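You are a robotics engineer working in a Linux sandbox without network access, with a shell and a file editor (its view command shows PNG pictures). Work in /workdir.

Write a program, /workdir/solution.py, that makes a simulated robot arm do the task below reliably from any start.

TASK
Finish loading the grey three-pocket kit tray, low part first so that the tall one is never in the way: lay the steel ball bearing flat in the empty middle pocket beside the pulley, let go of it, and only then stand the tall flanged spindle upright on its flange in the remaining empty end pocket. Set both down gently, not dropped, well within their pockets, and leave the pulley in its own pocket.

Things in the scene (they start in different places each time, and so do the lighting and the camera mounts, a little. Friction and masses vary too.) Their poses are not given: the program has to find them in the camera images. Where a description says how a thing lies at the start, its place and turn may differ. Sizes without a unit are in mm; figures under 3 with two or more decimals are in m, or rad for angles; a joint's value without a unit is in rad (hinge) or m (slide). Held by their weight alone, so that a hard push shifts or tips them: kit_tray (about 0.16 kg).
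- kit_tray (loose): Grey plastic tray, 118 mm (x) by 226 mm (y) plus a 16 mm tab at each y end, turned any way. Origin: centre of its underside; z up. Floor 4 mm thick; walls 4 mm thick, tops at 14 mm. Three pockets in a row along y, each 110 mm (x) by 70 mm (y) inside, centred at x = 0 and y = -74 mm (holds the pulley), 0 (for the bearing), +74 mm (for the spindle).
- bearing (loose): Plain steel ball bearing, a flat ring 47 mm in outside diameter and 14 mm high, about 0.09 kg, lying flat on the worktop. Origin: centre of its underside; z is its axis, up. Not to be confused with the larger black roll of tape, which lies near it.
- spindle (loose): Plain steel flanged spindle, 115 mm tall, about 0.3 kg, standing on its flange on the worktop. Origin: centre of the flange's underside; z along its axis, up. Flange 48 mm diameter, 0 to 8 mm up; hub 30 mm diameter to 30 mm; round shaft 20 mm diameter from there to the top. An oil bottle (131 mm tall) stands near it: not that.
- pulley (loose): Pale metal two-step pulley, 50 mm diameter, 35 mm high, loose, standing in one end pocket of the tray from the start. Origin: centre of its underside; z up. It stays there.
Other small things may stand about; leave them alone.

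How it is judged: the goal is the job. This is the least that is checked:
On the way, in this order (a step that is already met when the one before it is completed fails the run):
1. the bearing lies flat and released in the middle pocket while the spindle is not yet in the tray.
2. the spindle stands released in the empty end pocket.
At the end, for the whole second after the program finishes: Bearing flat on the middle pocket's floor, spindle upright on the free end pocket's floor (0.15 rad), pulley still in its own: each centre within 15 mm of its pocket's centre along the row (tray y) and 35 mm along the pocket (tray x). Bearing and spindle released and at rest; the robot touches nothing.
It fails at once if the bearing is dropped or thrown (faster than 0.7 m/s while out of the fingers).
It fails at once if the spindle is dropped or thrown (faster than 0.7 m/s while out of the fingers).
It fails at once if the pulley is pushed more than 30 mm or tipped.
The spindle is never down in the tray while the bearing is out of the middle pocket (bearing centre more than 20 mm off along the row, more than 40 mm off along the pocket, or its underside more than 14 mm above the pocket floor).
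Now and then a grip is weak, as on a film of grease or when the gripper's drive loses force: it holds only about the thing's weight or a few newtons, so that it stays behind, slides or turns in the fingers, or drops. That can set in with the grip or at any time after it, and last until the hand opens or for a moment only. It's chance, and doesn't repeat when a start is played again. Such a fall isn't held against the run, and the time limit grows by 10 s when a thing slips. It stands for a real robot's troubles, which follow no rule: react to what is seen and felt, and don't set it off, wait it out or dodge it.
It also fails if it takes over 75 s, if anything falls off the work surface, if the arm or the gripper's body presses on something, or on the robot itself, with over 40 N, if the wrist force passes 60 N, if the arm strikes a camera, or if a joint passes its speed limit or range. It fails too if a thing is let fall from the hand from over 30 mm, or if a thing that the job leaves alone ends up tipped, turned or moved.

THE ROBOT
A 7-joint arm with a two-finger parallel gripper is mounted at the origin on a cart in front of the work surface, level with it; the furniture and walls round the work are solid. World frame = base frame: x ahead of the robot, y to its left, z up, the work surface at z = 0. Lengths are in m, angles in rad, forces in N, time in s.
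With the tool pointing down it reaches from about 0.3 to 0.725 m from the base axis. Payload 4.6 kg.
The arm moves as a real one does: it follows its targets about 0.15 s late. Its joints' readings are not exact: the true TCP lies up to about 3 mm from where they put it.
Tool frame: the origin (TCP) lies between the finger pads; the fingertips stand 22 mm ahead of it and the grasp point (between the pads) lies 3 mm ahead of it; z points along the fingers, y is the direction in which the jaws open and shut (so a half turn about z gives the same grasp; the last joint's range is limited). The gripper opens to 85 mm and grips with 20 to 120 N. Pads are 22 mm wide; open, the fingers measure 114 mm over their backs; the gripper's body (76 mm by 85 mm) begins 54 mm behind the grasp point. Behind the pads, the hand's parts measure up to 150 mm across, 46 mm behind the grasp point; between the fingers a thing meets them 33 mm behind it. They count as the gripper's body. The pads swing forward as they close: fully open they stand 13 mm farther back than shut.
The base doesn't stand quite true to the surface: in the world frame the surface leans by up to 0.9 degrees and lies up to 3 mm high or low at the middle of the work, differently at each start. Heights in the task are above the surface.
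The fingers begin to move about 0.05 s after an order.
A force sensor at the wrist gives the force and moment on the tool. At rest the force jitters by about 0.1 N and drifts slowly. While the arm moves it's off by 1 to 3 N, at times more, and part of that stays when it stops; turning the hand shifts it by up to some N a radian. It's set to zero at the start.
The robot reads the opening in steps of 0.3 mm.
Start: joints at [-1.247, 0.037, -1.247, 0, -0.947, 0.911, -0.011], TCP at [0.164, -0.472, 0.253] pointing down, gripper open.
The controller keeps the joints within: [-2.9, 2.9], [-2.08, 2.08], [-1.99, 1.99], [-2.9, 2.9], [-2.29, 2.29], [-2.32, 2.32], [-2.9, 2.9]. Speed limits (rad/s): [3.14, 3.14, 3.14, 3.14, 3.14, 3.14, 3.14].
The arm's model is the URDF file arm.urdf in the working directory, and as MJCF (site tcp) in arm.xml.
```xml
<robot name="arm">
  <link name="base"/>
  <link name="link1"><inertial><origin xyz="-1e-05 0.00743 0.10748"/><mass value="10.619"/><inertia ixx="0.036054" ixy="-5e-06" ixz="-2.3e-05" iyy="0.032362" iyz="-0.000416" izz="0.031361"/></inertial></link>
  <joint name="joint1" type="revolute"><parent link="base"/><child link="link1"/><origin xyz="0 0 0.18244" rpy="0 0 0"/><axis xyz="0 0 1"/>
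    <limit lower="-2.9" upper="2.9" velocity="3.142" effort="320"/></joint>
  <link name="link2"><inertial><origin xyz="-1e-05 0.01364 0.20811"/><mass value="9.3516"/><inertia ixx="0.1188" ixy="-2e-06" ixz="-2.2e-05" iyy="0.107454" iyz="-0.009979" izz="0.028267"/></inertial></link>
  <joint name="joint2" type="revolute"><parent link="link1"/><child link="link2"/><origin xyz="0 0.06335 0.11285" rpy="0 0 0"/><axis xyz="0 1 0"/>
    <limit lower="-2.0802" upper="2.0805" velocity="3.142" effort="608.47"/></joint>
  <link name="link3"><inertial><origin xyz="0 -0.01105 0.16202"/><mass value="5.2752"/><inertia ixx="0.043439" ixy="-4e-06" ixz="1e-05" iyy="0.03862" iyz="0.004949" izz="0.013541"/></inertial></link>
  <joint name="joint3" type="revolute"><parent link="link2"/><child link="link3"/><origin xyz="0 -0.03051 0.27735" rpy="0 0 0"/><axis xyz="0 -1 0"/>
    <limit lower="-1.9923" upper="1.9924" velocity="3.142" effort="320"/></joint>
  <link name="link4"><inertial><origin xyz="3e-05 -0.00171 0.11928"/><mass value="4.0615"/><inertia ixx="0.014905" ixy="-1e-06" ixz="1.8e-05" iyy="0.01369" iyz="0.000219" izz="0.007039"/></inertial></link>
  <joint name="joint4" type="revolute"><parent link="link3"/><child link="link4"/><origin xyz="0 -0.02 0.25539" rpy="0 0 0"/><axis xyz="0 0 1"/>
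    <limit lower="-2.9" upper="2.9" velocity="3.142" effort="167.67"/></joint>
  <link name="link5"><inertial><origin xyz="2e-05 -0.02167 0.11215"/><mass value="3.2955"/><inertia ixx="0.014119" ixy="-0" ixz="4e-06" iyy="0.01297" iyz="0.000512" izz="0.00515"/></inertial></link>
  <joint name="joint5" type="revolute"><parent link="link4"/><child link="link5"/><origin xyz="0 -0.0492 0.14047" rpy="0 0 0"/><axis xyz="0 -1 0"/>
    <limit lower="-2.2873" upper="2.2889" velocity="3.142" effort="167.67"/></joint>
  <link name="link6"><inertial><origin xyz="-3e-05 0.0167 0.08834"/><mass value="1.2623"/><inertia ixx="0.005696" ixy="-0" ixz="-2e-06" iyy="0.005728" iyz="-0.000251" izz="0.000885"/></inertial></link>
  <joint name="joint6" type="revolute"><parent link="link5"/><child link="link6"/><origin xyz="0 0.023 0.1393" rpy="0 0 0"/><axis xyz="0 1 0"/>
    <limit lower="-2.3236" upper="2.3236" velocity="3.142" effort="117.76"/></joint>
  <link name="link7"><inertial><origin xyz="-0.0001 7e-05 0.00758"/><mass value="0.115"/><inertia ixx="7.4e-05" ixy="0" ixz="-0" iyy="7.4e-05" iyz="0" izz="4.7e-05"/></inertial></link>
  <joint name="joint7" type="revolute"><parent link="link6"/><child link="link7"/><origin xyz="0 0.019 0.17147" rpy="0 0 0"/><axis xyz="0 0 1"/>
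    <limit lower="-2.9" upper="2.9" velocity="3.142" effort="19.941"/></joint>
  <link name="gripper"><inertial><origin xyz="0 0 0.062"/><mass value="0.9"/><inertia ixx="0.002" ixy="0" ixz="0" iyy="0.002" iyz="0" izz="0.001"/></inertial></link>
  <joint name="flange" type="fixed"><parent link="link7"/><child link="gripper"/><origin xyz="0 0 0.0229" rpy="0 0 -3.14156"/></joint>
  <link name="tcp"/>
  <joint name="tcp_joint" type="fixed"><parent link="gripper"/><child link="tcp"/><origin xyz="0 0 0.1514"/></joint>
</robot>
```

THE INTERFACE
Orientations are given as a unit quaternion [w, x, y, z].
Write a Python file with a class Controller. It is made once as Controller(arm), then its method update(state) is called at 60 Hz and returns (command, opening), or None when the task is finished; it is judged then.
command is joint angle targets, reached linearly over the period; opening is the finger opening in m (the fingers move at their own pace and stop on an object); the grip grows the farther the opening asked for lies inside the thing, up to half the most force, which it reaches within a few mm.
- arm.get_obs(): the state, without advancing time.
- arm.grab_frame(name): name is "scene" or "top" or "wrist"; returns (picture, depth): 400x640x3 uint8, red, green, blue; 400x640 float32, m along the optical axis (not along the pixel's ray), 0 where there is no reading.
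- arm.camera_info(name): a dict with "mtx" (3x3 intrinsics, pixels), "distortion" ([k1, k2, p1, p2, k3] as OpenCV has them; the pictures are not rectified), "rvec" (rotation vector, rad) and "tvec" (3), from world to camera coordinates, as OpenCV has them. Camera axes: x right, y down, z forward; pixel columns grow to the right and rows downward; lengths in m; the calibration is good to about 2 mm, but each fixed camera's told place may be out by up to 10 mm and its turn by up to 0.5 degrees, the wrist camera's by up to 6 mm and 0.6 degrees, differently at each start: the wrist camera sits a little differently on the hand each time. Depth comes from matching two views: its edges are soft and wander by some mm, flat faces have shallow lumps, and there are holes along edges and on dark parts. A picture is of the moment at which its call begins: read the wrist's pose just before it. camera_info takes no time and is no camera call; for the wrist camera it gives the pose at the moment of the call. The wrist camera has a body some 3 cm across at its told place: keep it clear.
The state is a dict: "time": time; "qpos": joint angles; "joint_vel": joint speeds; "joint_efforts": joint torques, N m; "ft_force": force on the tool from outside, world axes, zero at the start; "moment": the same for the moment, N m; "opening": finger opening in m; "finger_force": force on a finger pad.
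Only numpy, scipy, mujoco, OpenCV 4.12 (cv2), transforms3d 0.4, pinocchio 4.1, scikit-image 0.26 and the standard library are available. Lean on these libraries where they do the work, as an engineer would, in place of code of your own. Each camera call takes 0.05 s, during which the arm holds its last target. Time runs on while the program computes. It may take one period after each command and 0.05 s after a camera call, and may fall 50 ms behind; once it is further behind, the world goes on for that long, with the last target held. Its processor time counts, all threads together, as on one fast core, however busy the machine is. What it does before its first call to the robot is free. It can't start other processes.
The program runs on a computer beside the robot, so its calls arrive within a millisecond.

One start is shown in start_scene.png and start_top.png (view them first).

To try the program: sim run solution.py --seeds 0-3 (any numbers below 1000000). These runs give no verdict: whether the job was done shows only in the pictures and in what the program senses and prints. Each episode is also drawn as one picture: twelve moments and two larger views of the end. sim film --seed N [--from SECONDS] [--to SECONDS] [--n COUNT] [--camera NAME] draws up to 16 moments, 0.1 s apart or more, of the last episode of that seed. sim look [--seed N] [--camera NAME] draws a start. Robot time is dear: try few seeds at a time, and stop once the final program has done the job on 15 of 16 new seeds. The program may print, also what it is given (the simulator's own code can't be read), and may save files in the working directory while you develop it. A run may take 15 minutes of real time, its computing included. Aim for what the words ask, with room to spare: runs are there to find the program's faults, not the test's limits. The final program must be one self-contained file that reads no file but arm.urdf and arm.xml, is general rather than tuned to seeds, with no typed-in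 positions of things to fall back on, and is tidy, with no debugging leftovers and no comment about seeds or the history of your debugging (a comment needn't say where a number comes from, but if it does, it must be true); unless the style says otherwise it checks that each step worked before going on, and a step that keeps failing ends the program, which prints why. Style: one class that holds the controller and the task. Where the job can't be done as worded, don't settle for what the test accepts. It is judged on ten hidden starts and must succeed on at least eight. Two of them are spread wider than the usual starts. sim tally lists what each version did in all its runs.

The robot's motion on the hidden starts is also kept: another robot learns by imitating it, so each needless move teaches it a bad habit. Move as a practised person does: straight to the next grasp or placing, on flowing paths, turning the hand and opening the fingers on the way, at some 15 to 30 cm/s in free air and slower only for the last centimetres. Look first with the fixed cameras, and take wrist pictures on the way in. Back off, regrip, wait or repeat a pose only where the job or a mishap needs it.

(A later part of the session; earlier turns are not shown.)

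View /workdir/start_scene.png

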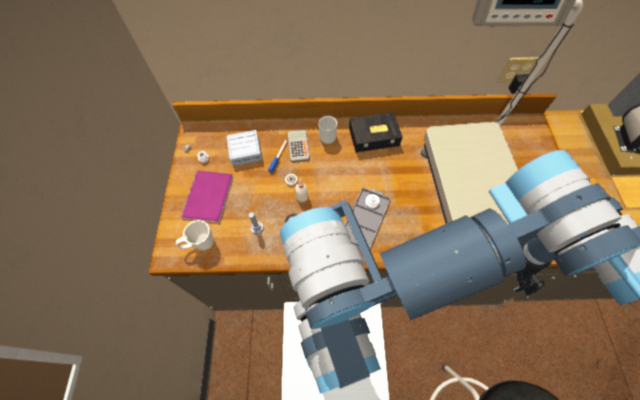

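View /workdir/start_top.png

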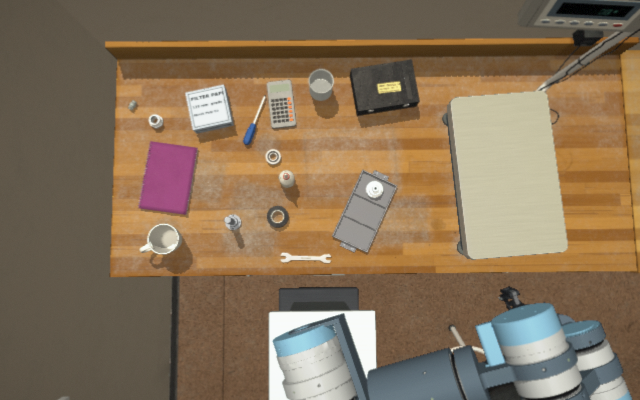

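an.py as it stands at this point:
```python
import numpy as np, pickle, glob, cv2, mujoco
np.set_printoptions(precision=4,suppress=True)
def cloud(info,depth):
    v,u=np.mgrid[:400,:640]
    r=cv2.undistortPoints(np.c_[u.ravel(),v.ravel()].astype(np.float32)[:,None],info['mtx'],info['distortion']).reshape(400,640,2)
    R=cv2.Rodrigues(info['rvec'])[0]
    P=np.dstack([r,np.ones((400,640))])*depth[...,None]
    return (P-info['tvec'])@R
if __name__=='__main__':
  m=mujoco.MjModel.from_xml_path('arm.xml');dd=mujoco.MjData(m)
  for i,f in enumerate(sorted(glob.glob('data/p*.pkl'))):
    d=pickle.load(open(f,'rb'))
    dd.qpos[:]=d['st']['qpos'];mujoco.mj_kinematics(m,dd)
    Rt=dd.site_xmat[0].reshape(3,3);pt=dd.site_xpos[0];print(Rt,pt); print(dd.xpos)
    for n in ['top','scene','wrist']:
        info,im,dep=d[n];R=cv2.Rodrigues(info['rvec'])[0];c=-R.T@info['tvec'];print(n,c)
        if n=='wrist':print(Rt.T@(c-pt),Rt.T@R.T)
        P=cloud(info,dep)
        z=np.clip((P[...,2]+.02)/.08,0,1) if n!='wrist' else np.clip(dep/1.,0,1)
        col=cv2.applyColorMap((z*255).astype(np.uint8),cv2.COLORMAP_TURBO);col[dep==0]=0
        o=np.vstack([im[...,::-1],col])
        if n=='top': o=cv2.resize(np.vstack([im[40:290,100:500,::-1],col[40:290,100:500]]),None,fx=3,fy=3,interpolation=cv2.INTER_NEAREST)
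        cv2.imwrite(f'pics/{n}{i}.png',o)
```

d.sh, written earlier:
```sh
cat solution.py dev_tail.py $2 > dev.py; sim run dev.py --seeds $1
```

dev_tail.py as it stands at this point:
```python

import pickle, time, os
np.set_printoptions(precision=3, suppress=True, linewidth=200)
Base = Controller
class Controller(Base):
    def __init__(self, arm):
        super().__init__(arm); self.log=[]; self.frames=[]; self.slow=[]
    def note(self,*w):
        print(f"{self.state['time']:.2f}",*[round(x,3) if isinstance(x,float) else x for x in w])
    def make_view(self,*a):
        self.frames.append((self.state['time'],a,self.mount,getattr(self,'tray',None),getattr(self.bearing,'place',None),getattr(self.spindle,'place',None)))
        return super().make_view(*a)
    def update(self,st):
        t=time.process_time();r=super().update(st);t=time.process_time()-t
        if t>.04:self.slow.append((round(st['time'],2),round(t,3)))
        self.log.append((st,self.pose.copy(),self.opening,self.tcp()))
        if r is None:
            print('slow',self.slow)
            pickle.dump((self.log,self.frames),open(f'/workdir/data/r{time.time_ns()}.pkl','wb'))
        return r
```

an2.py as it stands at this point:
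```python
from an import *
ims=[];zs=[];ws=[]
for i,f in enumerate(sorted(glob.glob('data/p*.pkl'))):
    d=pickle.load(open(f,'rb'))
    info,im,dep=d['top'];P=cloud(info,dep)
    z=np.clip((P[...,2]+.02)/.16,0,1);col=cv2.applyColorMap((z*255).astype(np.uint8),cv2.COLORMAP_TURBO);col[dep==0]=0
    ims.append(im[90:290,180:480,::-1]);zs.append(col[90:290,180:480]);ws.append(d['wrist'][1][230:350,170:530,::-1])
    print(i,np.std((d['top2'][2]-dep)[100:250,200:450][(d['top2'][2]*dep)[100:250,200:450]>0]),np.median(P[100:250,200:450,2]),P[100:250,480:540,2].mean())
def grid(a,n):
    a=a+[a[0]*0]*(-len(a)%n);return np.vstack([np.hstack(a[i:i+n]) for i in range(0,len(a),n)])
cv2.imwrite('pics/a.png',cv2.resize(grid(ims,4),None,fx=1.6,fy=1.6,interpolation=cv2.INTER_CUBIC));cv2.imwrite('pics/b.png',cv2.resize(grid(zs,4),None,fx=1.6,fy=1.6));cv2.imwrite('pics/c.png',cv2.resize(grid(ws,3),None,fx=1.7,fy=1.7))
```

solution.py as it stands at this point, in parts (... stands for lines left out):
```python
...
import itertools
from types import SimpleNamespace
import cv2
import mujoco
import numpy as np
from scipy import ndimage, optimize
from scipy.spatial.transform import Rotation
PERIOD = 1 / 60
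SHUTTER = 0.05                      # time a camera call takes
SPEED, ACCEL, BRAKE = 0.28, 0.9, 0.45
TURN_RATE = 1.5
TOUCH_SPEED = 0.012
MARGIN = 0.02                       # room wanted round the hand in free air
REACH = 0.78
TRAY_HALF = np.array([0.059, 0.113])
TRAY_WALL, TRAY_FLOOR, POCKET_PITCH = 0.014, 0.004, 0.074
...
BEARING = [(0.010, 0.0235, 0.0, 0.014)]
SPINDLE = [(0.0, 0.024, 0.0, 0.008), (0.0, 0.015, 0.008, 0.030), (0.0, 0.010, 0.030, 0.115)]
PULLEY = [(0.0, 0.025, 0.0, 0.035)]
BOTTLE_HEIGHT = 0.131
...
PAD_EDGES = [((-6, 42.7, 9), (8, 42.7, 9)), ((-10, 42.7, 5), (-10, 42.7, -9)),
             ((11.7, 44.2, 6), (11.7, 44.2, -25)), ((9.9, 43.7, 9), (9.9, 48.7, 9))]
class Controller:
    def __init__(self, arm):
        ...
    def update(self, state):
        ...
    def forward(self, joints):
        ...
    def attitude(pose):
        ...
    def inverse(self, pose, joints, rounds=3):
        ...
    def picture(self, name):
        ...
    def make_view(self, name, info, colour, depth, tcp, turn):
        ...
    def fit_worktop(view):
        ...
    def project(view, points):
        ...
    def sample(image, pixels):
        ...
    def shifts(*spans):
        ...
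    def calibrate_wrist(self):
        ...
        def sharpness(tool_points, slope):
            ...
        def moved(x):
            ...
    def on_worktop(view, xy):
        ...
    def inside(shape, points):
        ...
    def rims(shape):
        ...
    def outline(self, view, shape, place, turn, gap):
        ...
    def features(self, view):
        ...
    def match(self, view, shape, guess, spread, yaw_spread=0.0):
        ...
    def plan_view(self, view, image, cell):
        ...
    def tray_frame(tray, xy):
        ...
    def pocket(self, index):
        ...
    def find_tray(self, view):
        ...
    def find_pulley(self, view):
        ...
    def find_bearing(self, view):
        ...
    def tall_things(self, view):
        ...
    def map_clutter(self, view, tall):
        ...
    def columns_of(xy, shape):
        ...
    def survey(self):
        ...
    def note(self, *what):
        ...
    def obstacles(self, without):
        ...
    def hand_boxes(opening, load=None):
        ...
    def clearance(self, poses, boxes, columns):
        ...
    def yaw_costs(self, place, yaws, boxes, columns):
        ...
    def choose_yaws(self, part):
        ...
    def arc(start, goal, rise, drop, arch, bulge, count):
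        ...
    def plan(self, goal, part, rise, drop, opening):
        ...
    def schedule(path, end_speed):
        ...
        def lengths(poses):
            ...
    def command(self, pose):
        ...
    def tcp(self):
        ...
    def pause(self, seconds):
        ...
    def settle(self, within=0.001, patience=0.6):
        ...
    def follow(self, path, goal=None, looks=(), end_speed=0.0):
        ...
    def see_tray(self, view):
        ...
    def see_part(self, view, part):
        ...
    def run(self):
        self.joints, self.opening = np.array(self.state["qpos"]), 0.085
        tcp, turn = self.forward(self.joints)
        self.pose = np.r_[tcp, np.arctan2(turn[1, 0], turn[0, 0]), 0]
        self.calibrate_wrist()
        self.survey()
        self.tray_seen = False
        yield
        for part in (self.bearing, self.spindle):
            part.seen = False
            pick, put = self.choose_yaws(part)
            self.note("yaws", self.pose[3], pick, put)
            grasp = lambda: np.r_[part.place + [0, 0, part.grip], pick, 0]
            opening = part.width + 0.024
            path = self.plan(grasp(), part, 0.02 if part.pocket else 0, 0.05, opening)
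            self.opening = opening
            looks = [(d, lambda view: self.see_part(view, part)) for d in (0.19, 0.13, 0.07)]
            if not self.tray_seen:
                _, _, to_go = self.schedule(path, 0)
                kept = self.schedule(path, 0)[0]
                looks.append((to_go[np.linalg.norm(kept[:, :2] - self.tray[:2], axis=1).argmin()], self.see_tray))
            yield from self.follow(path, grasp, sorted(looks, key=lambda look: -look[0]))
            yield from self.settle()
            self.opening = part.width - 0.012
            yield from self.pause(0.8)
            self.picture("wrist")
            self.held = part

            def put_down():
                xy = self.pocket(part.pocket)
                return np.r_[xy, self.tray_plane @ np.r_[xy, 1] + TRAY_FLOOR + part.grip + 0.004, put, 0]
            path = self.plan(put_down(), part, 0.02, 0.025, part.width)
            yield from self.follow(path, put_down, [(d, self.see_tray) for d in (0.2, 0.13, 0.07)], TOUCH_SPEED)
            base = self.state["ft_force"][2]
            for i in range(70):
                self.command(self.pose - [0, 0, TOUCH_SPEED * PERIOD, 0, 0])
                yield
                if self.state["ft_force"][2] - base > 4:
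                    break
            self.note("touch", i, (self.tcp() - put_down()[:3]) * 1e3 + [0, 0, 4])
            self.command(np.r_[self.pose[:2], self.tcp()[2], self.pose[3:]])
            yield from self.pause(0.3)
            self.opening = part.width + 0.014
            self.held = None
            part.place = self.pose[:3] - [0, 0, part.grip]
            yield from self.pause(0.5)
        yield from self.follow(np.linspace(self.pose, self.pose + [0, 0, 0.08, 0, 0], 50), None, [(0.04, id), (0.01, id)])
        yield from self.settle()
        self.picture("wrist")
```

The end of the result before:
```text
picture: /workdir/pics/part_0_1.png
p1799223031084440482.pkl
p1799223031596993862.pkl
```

```bash
cd /workdir; python - <<'E'
s=open('solution.py').read()
s=s.replace('''            self.opening = opening
            looks = [(d, lambda view: self.see_part(view, part)) for d in (0.19, 0.13, 0.07)]''','''            def see(view):
                self.opening = opening
                self.see_part(view, part)
            looks = [(d, see) for d in (0.19, 0.13, 0.07)]''')
open('solution.py','w').write(s)
E
cat > dev_tail.py <<'E'

import pickle, time, os
np.set_printoptions(precision=3, suppress=True, linewidth=200)
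Base = Controller
class Controller(Base):
    def __init__(self, arm):
        super().__init__(arm); self.slow=[]; self.f=open(f'/workdir/data/r{time.time_ns()}.pkl','wb')
    def note(self,*w):
        print(f"{self.state['time']:.2f}",*[round(x,3) if isinstance(x,float) else x for x in w])
    def make_view(self,*a):
        pickle.dump(('f',self.state['time'],a,self.mount,getattr(self,'tray',None),getattr(self.bearing,'place',None),getattr(self.spindle,'place',None)),self.f)
        return super().make_view(*a)
    def update(self,st):
        t=time.process_time();r=super().update(st);t=time.process_time()-t
        if t>.05:self.slow.append((round(st['time'],2),round(t,3)))
        pickle.dump(('s',st,self.pose.copy(),self.opening,self.tcp()),self.f);self.f.flush()
        if r is None: print('slow',self.slow)
        return r
E
cat > spin.py <<'E'
C1=Controller
class Controller(C1):
    def run(self):
        yield from super().run()
        p=self.pose.copy();p[:2]=self.pocket(0);p[2]=.17;self.opening=.07
        for y in (-1.5,0,1.6):
            p[3]=y
            yield from self.follow(np.linspace(self.pose,p,50));yield from self.pause(.5)
            self.see_tray(self.picture('wrist'));print(y,self.tray*1e3)
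E
cat > ld.py <<'E'
from an import *
def load(k=-1):
    f=open(sorted(glob.glob('data/r*.pkl'))[k],'rb');F=[];L=[]
    try:
        while 1:
            r=pickle.load(f);(F if r[0]=='f' else L).append(r[1:])
    except Exception: pass
    return L,F
def grid(a,n):
    a=a+[a[0]*0]*(-len(a)%n);return np.vstack([np.hstack(a[i:i+n]) for i in range(0,len(a),n)])
def plot(L,out,t0=0,t1=1e9):
    L=[l for l in L if t0<=l[0]['time']<=t1]
    t=np.array([l[0]['time'] for l in L]);tcp=np.array([l[3] for l in L]);cmd=np.array([l[1] for l in L])
    sp=np.r_[0,np.linalg.norm(np.diff(tcp,axis=0),axis=1)/np.diff(t)]
    rows=[('z',[tcp[:,2],cmd[:,2]]),('speed',[sp]),('F',np.array([l[0]['ft_force'] for l in L]).T),('M',np.array([l[0]['moment'] for l in L]).T),('open',[[l[0]['opening'] for l in L],[l[2] for l in L]]),('ff',[[l[0]['finger_force'] for l in L]])]
    im=np.full((200*len(rows),1700,3),255,np.uint8)
    X=lambda t_:80+(t_-t[0])/(t[-1]-t[0])*1600
    for s in range(int(t[0])+1,int(t[-1])+1): cv2.line(im,(int(X(s)),0),(int(X(s)),2000),(220,)*3);cv2.putText(im,str(s),(int(X(s)),12),0,.4,0)
    for i,(n,ys) in enumerate(rows):
        ys=np.array(ys);lo,hi=ys.min(),ys.max()+1e-9
        for y,c in zip(ys,[(0,0,200),(0,150,0),(200,0,0)]): cv2.polylines(im,[np.c_[X(t),200*i+190-(y-lo)/(hi-lo)*175].astype(np.int32)],0,c,1,cv2.LINE_AA)
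        for tx,yy in((f'{hi:.3f}',20),(n,100),(f'{lo:.3f}',190)):cv2.putText(im,tx,(2,200*i+yy),0,.5,0)
    cv2.imwrite(out,im)
def frames(F,out,n=4,sc=.75):
    import solution as S;c=S.Controller(None);ims=[]
    for t,a,mount,*_ in F:
        if a[0]!='wrist':continue
        c.mount=mount;v=c.make_view(*a);col=cv2.applyColorMap((np.clip((v.height+.005)/.05,0,1)*255).astype(np.uint8),cv2.COLORMAP_TURBO);col[~v.valid]=0
        o=np.vstack([a[2][...,::-1],col]);cv2.putText(o,f'{t:.2f}',(5,25),0,.8,(255,255,255),2);ims.append(cv2.resize(o,None,fx=sc,fy=sc))
    cv2.imwrite(out,grid(ims,n))
if __name__=='__main__':
    import sys
    L,F=load(int(sys.argv[1]));plot(L,'pics/a.png');frames(F[2:],'pics/b.png',6,.5)
E
sh d.sh 1 spin.py; python ld.py -1
```

View /workdir/pics/a.png

View /workdir/pics/b.png

```text
seed 1: ran (26.87 s, 1.22 s of it while the program computed)
  peaks (forces smoothed over 0.04 s; joint_speed as a share of its limit): {'wrist_N': 17.5, 'joint_speed': 0.5}
  printed:
    0.00 survey {'tray': (array([ 0.57 , -0.077,  2.823]), 0.9025114059448243), 'bearing': (array([0.58 , 0.254, 0.   ]), 0.8876649765741258), 'spindle': (array([0.508, 0.21 , 0.   ]), 0.8410654067993164)} [(array([0.506, 0.208]), np.float64(0.026204848561525693)), (array([0.413, 0.149]), np.float64(0.04899240504565667)), (array([0.385, 0.53 ]), np.float64(0.060337514937462186))]
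    0.00 pulley 1.9208984
    1.33 yaws -1.236 0.964 1.252
    1.33 plan [0.    0.075 0.035 0.   ] 0.004 [0.038 0.025]
    3.47 see tray 0.853 [  5.625 -10.313  10.   ] -2.237
    4.23 see bearing 0.932 [  3.75  -13.125  -1.952]
    4.45 see bearing 0.924 [ 0.    -0.75  -0.005]
    4.70 see bearing 0.851 [ 0.75   0.    -0.027]
    6.35 plan [0.07  0.025 0.035 0.04 ] 0.002 [0.017 0.011]
    7.73 see tray 0.035 [ 10.5  10.5 -60. ] -1.504
    7.98 see tray 0.443 [  0.    -0.75 -10.  ] -1.339
    8.20 see tray 0.617 [  0.   -1.5 -10. ] -1.418
    9.35 touch 25 [0.077 0.136 0.558]
    10.15 yaws 1.252 1.252 1.252
    10.15 plan [0.02  0.05  0.035 0.   ] 0.002 [-0.002  0.038]
    11.22 see spindle 0.713 [  4.688 -13.125  -0.626]
    11.42 see spindle 0.656 [ 0.     0.    -0.054]
    11.70 see spindle 0.638 [ 0.75   0.    -0.089]
    13.48 plan [0.02  0.025 0.035 0.   ] 0.0 [0.038 0.011]
    14.57 see tray 0.508 [-0.75  0.75 10.  ] -1.644
    14.82 see tray 0.744 [  0.   0. -10.] -1.552
    15.05 see tray 0.855 [ 0.   -0.75  0.  ] -1.485
    16.28 touch 26 [ 0.097 -0.055  0.387]
    21.08 see tray 0.888 [ 1.5  -0.75  0.  ] -1.276
    -1.5 [ 575.875  -89.312 2822.527]
    23.27 see tray 0.86 [-0.75  0.75  0.  ] -1.256
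    0 [ 575.125  -88.562 2822.527]
    25.52 see tray 0.841 [-0.75  0.    0.  ] -1.29
    1.6 [ 574.375  -88.562 2822.527]
    slow [(0.0, 3.153), (3.47, 0.087), (4.7, 0.067), (6.35, 0.099), (7.98, 0.065), (8.2, 0.08), (11.22, 0.078), (11.42, 0.079), (11.7, 0.068), (14.57, 0.081), (14.82, 0.065), (15.05, 0.071), (17.68, 0.056), (23.27, 0.066), (25.52, 0.08)]
seed 1 drawn, picture: /workdir/pics/film_16_1.png
1 run
```

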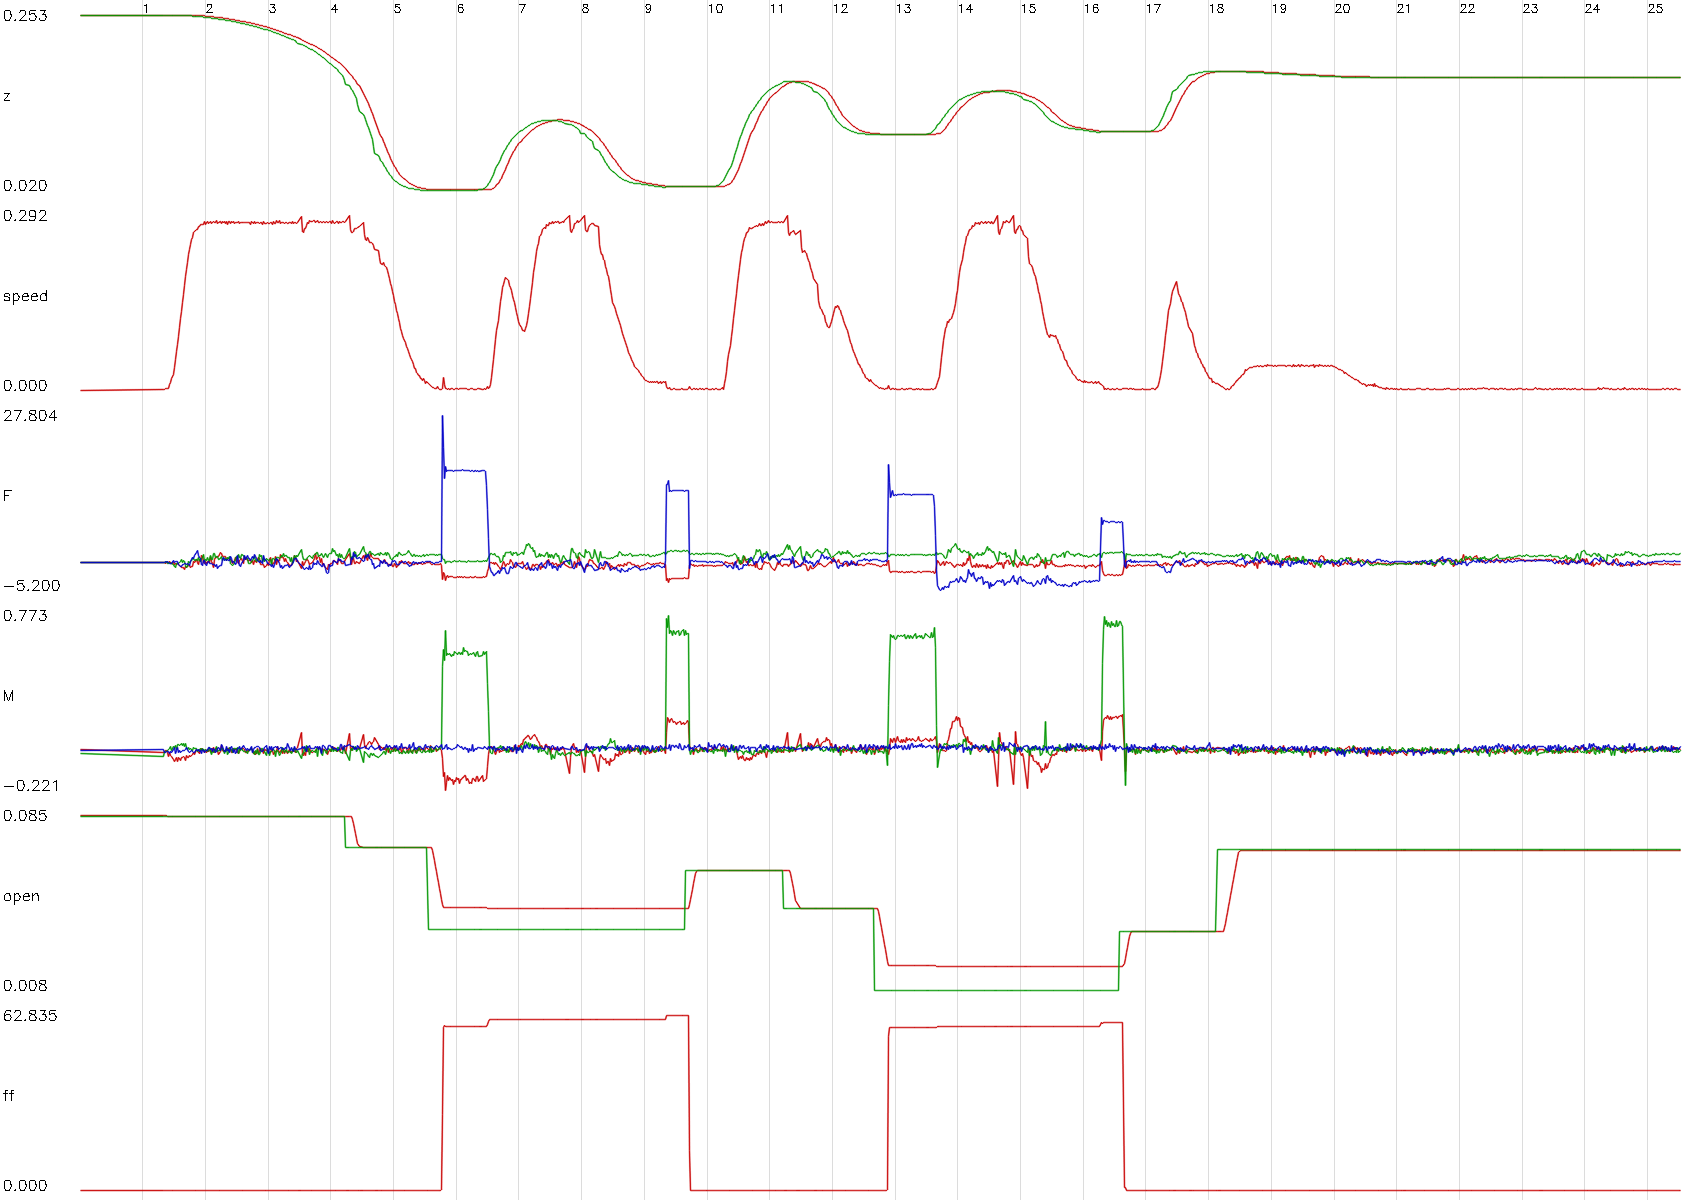

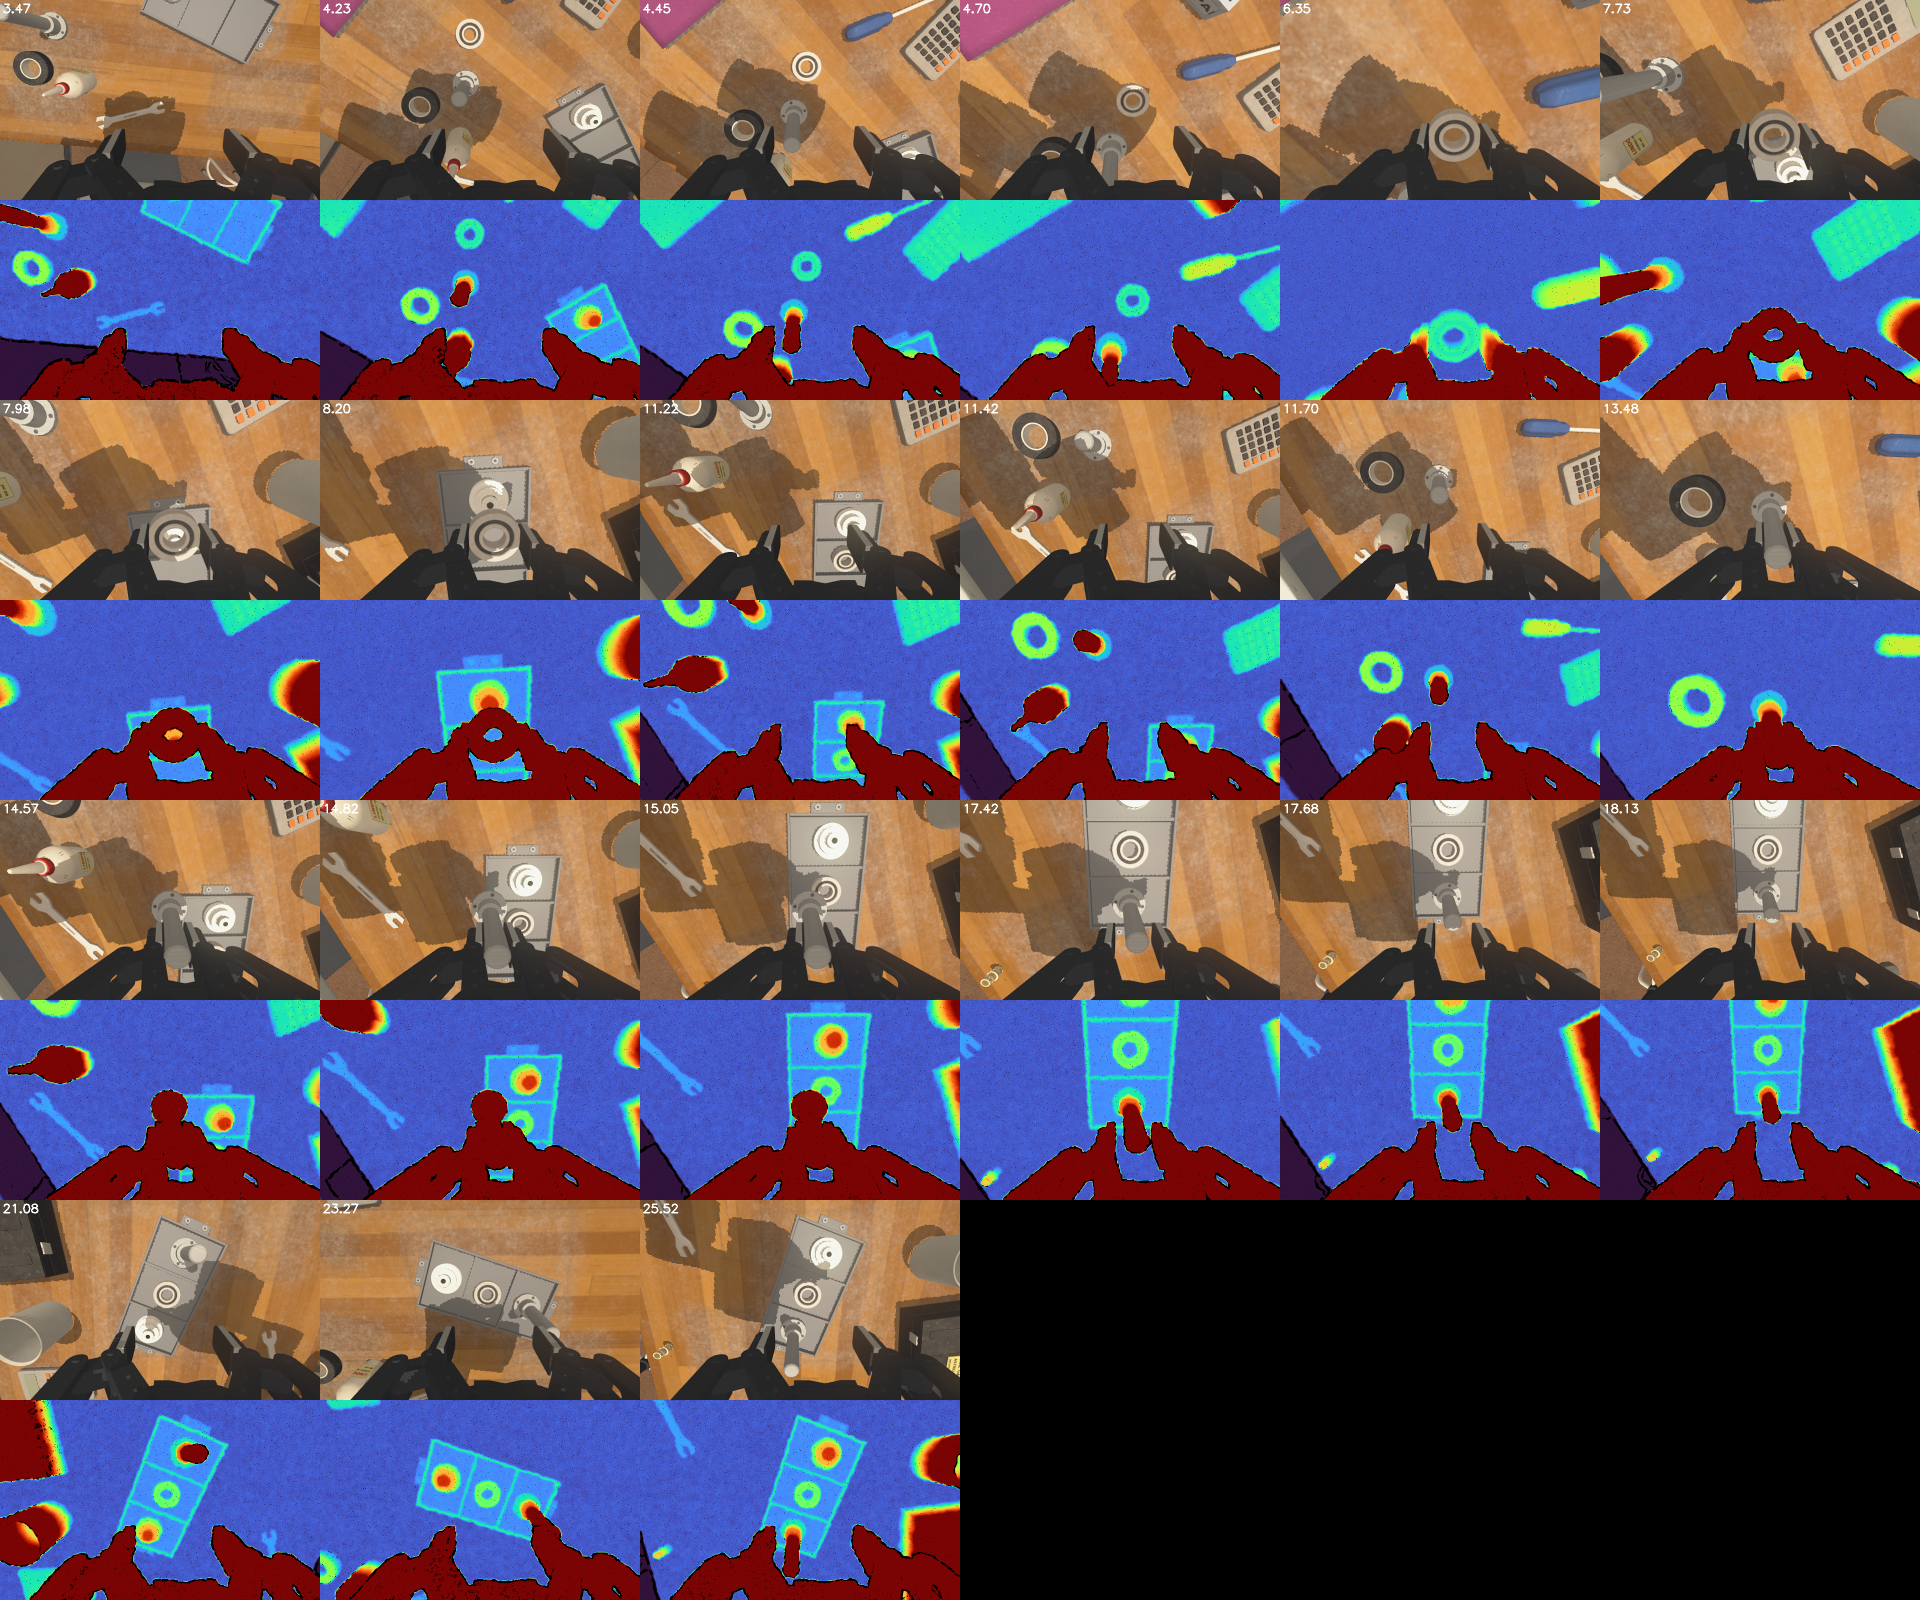

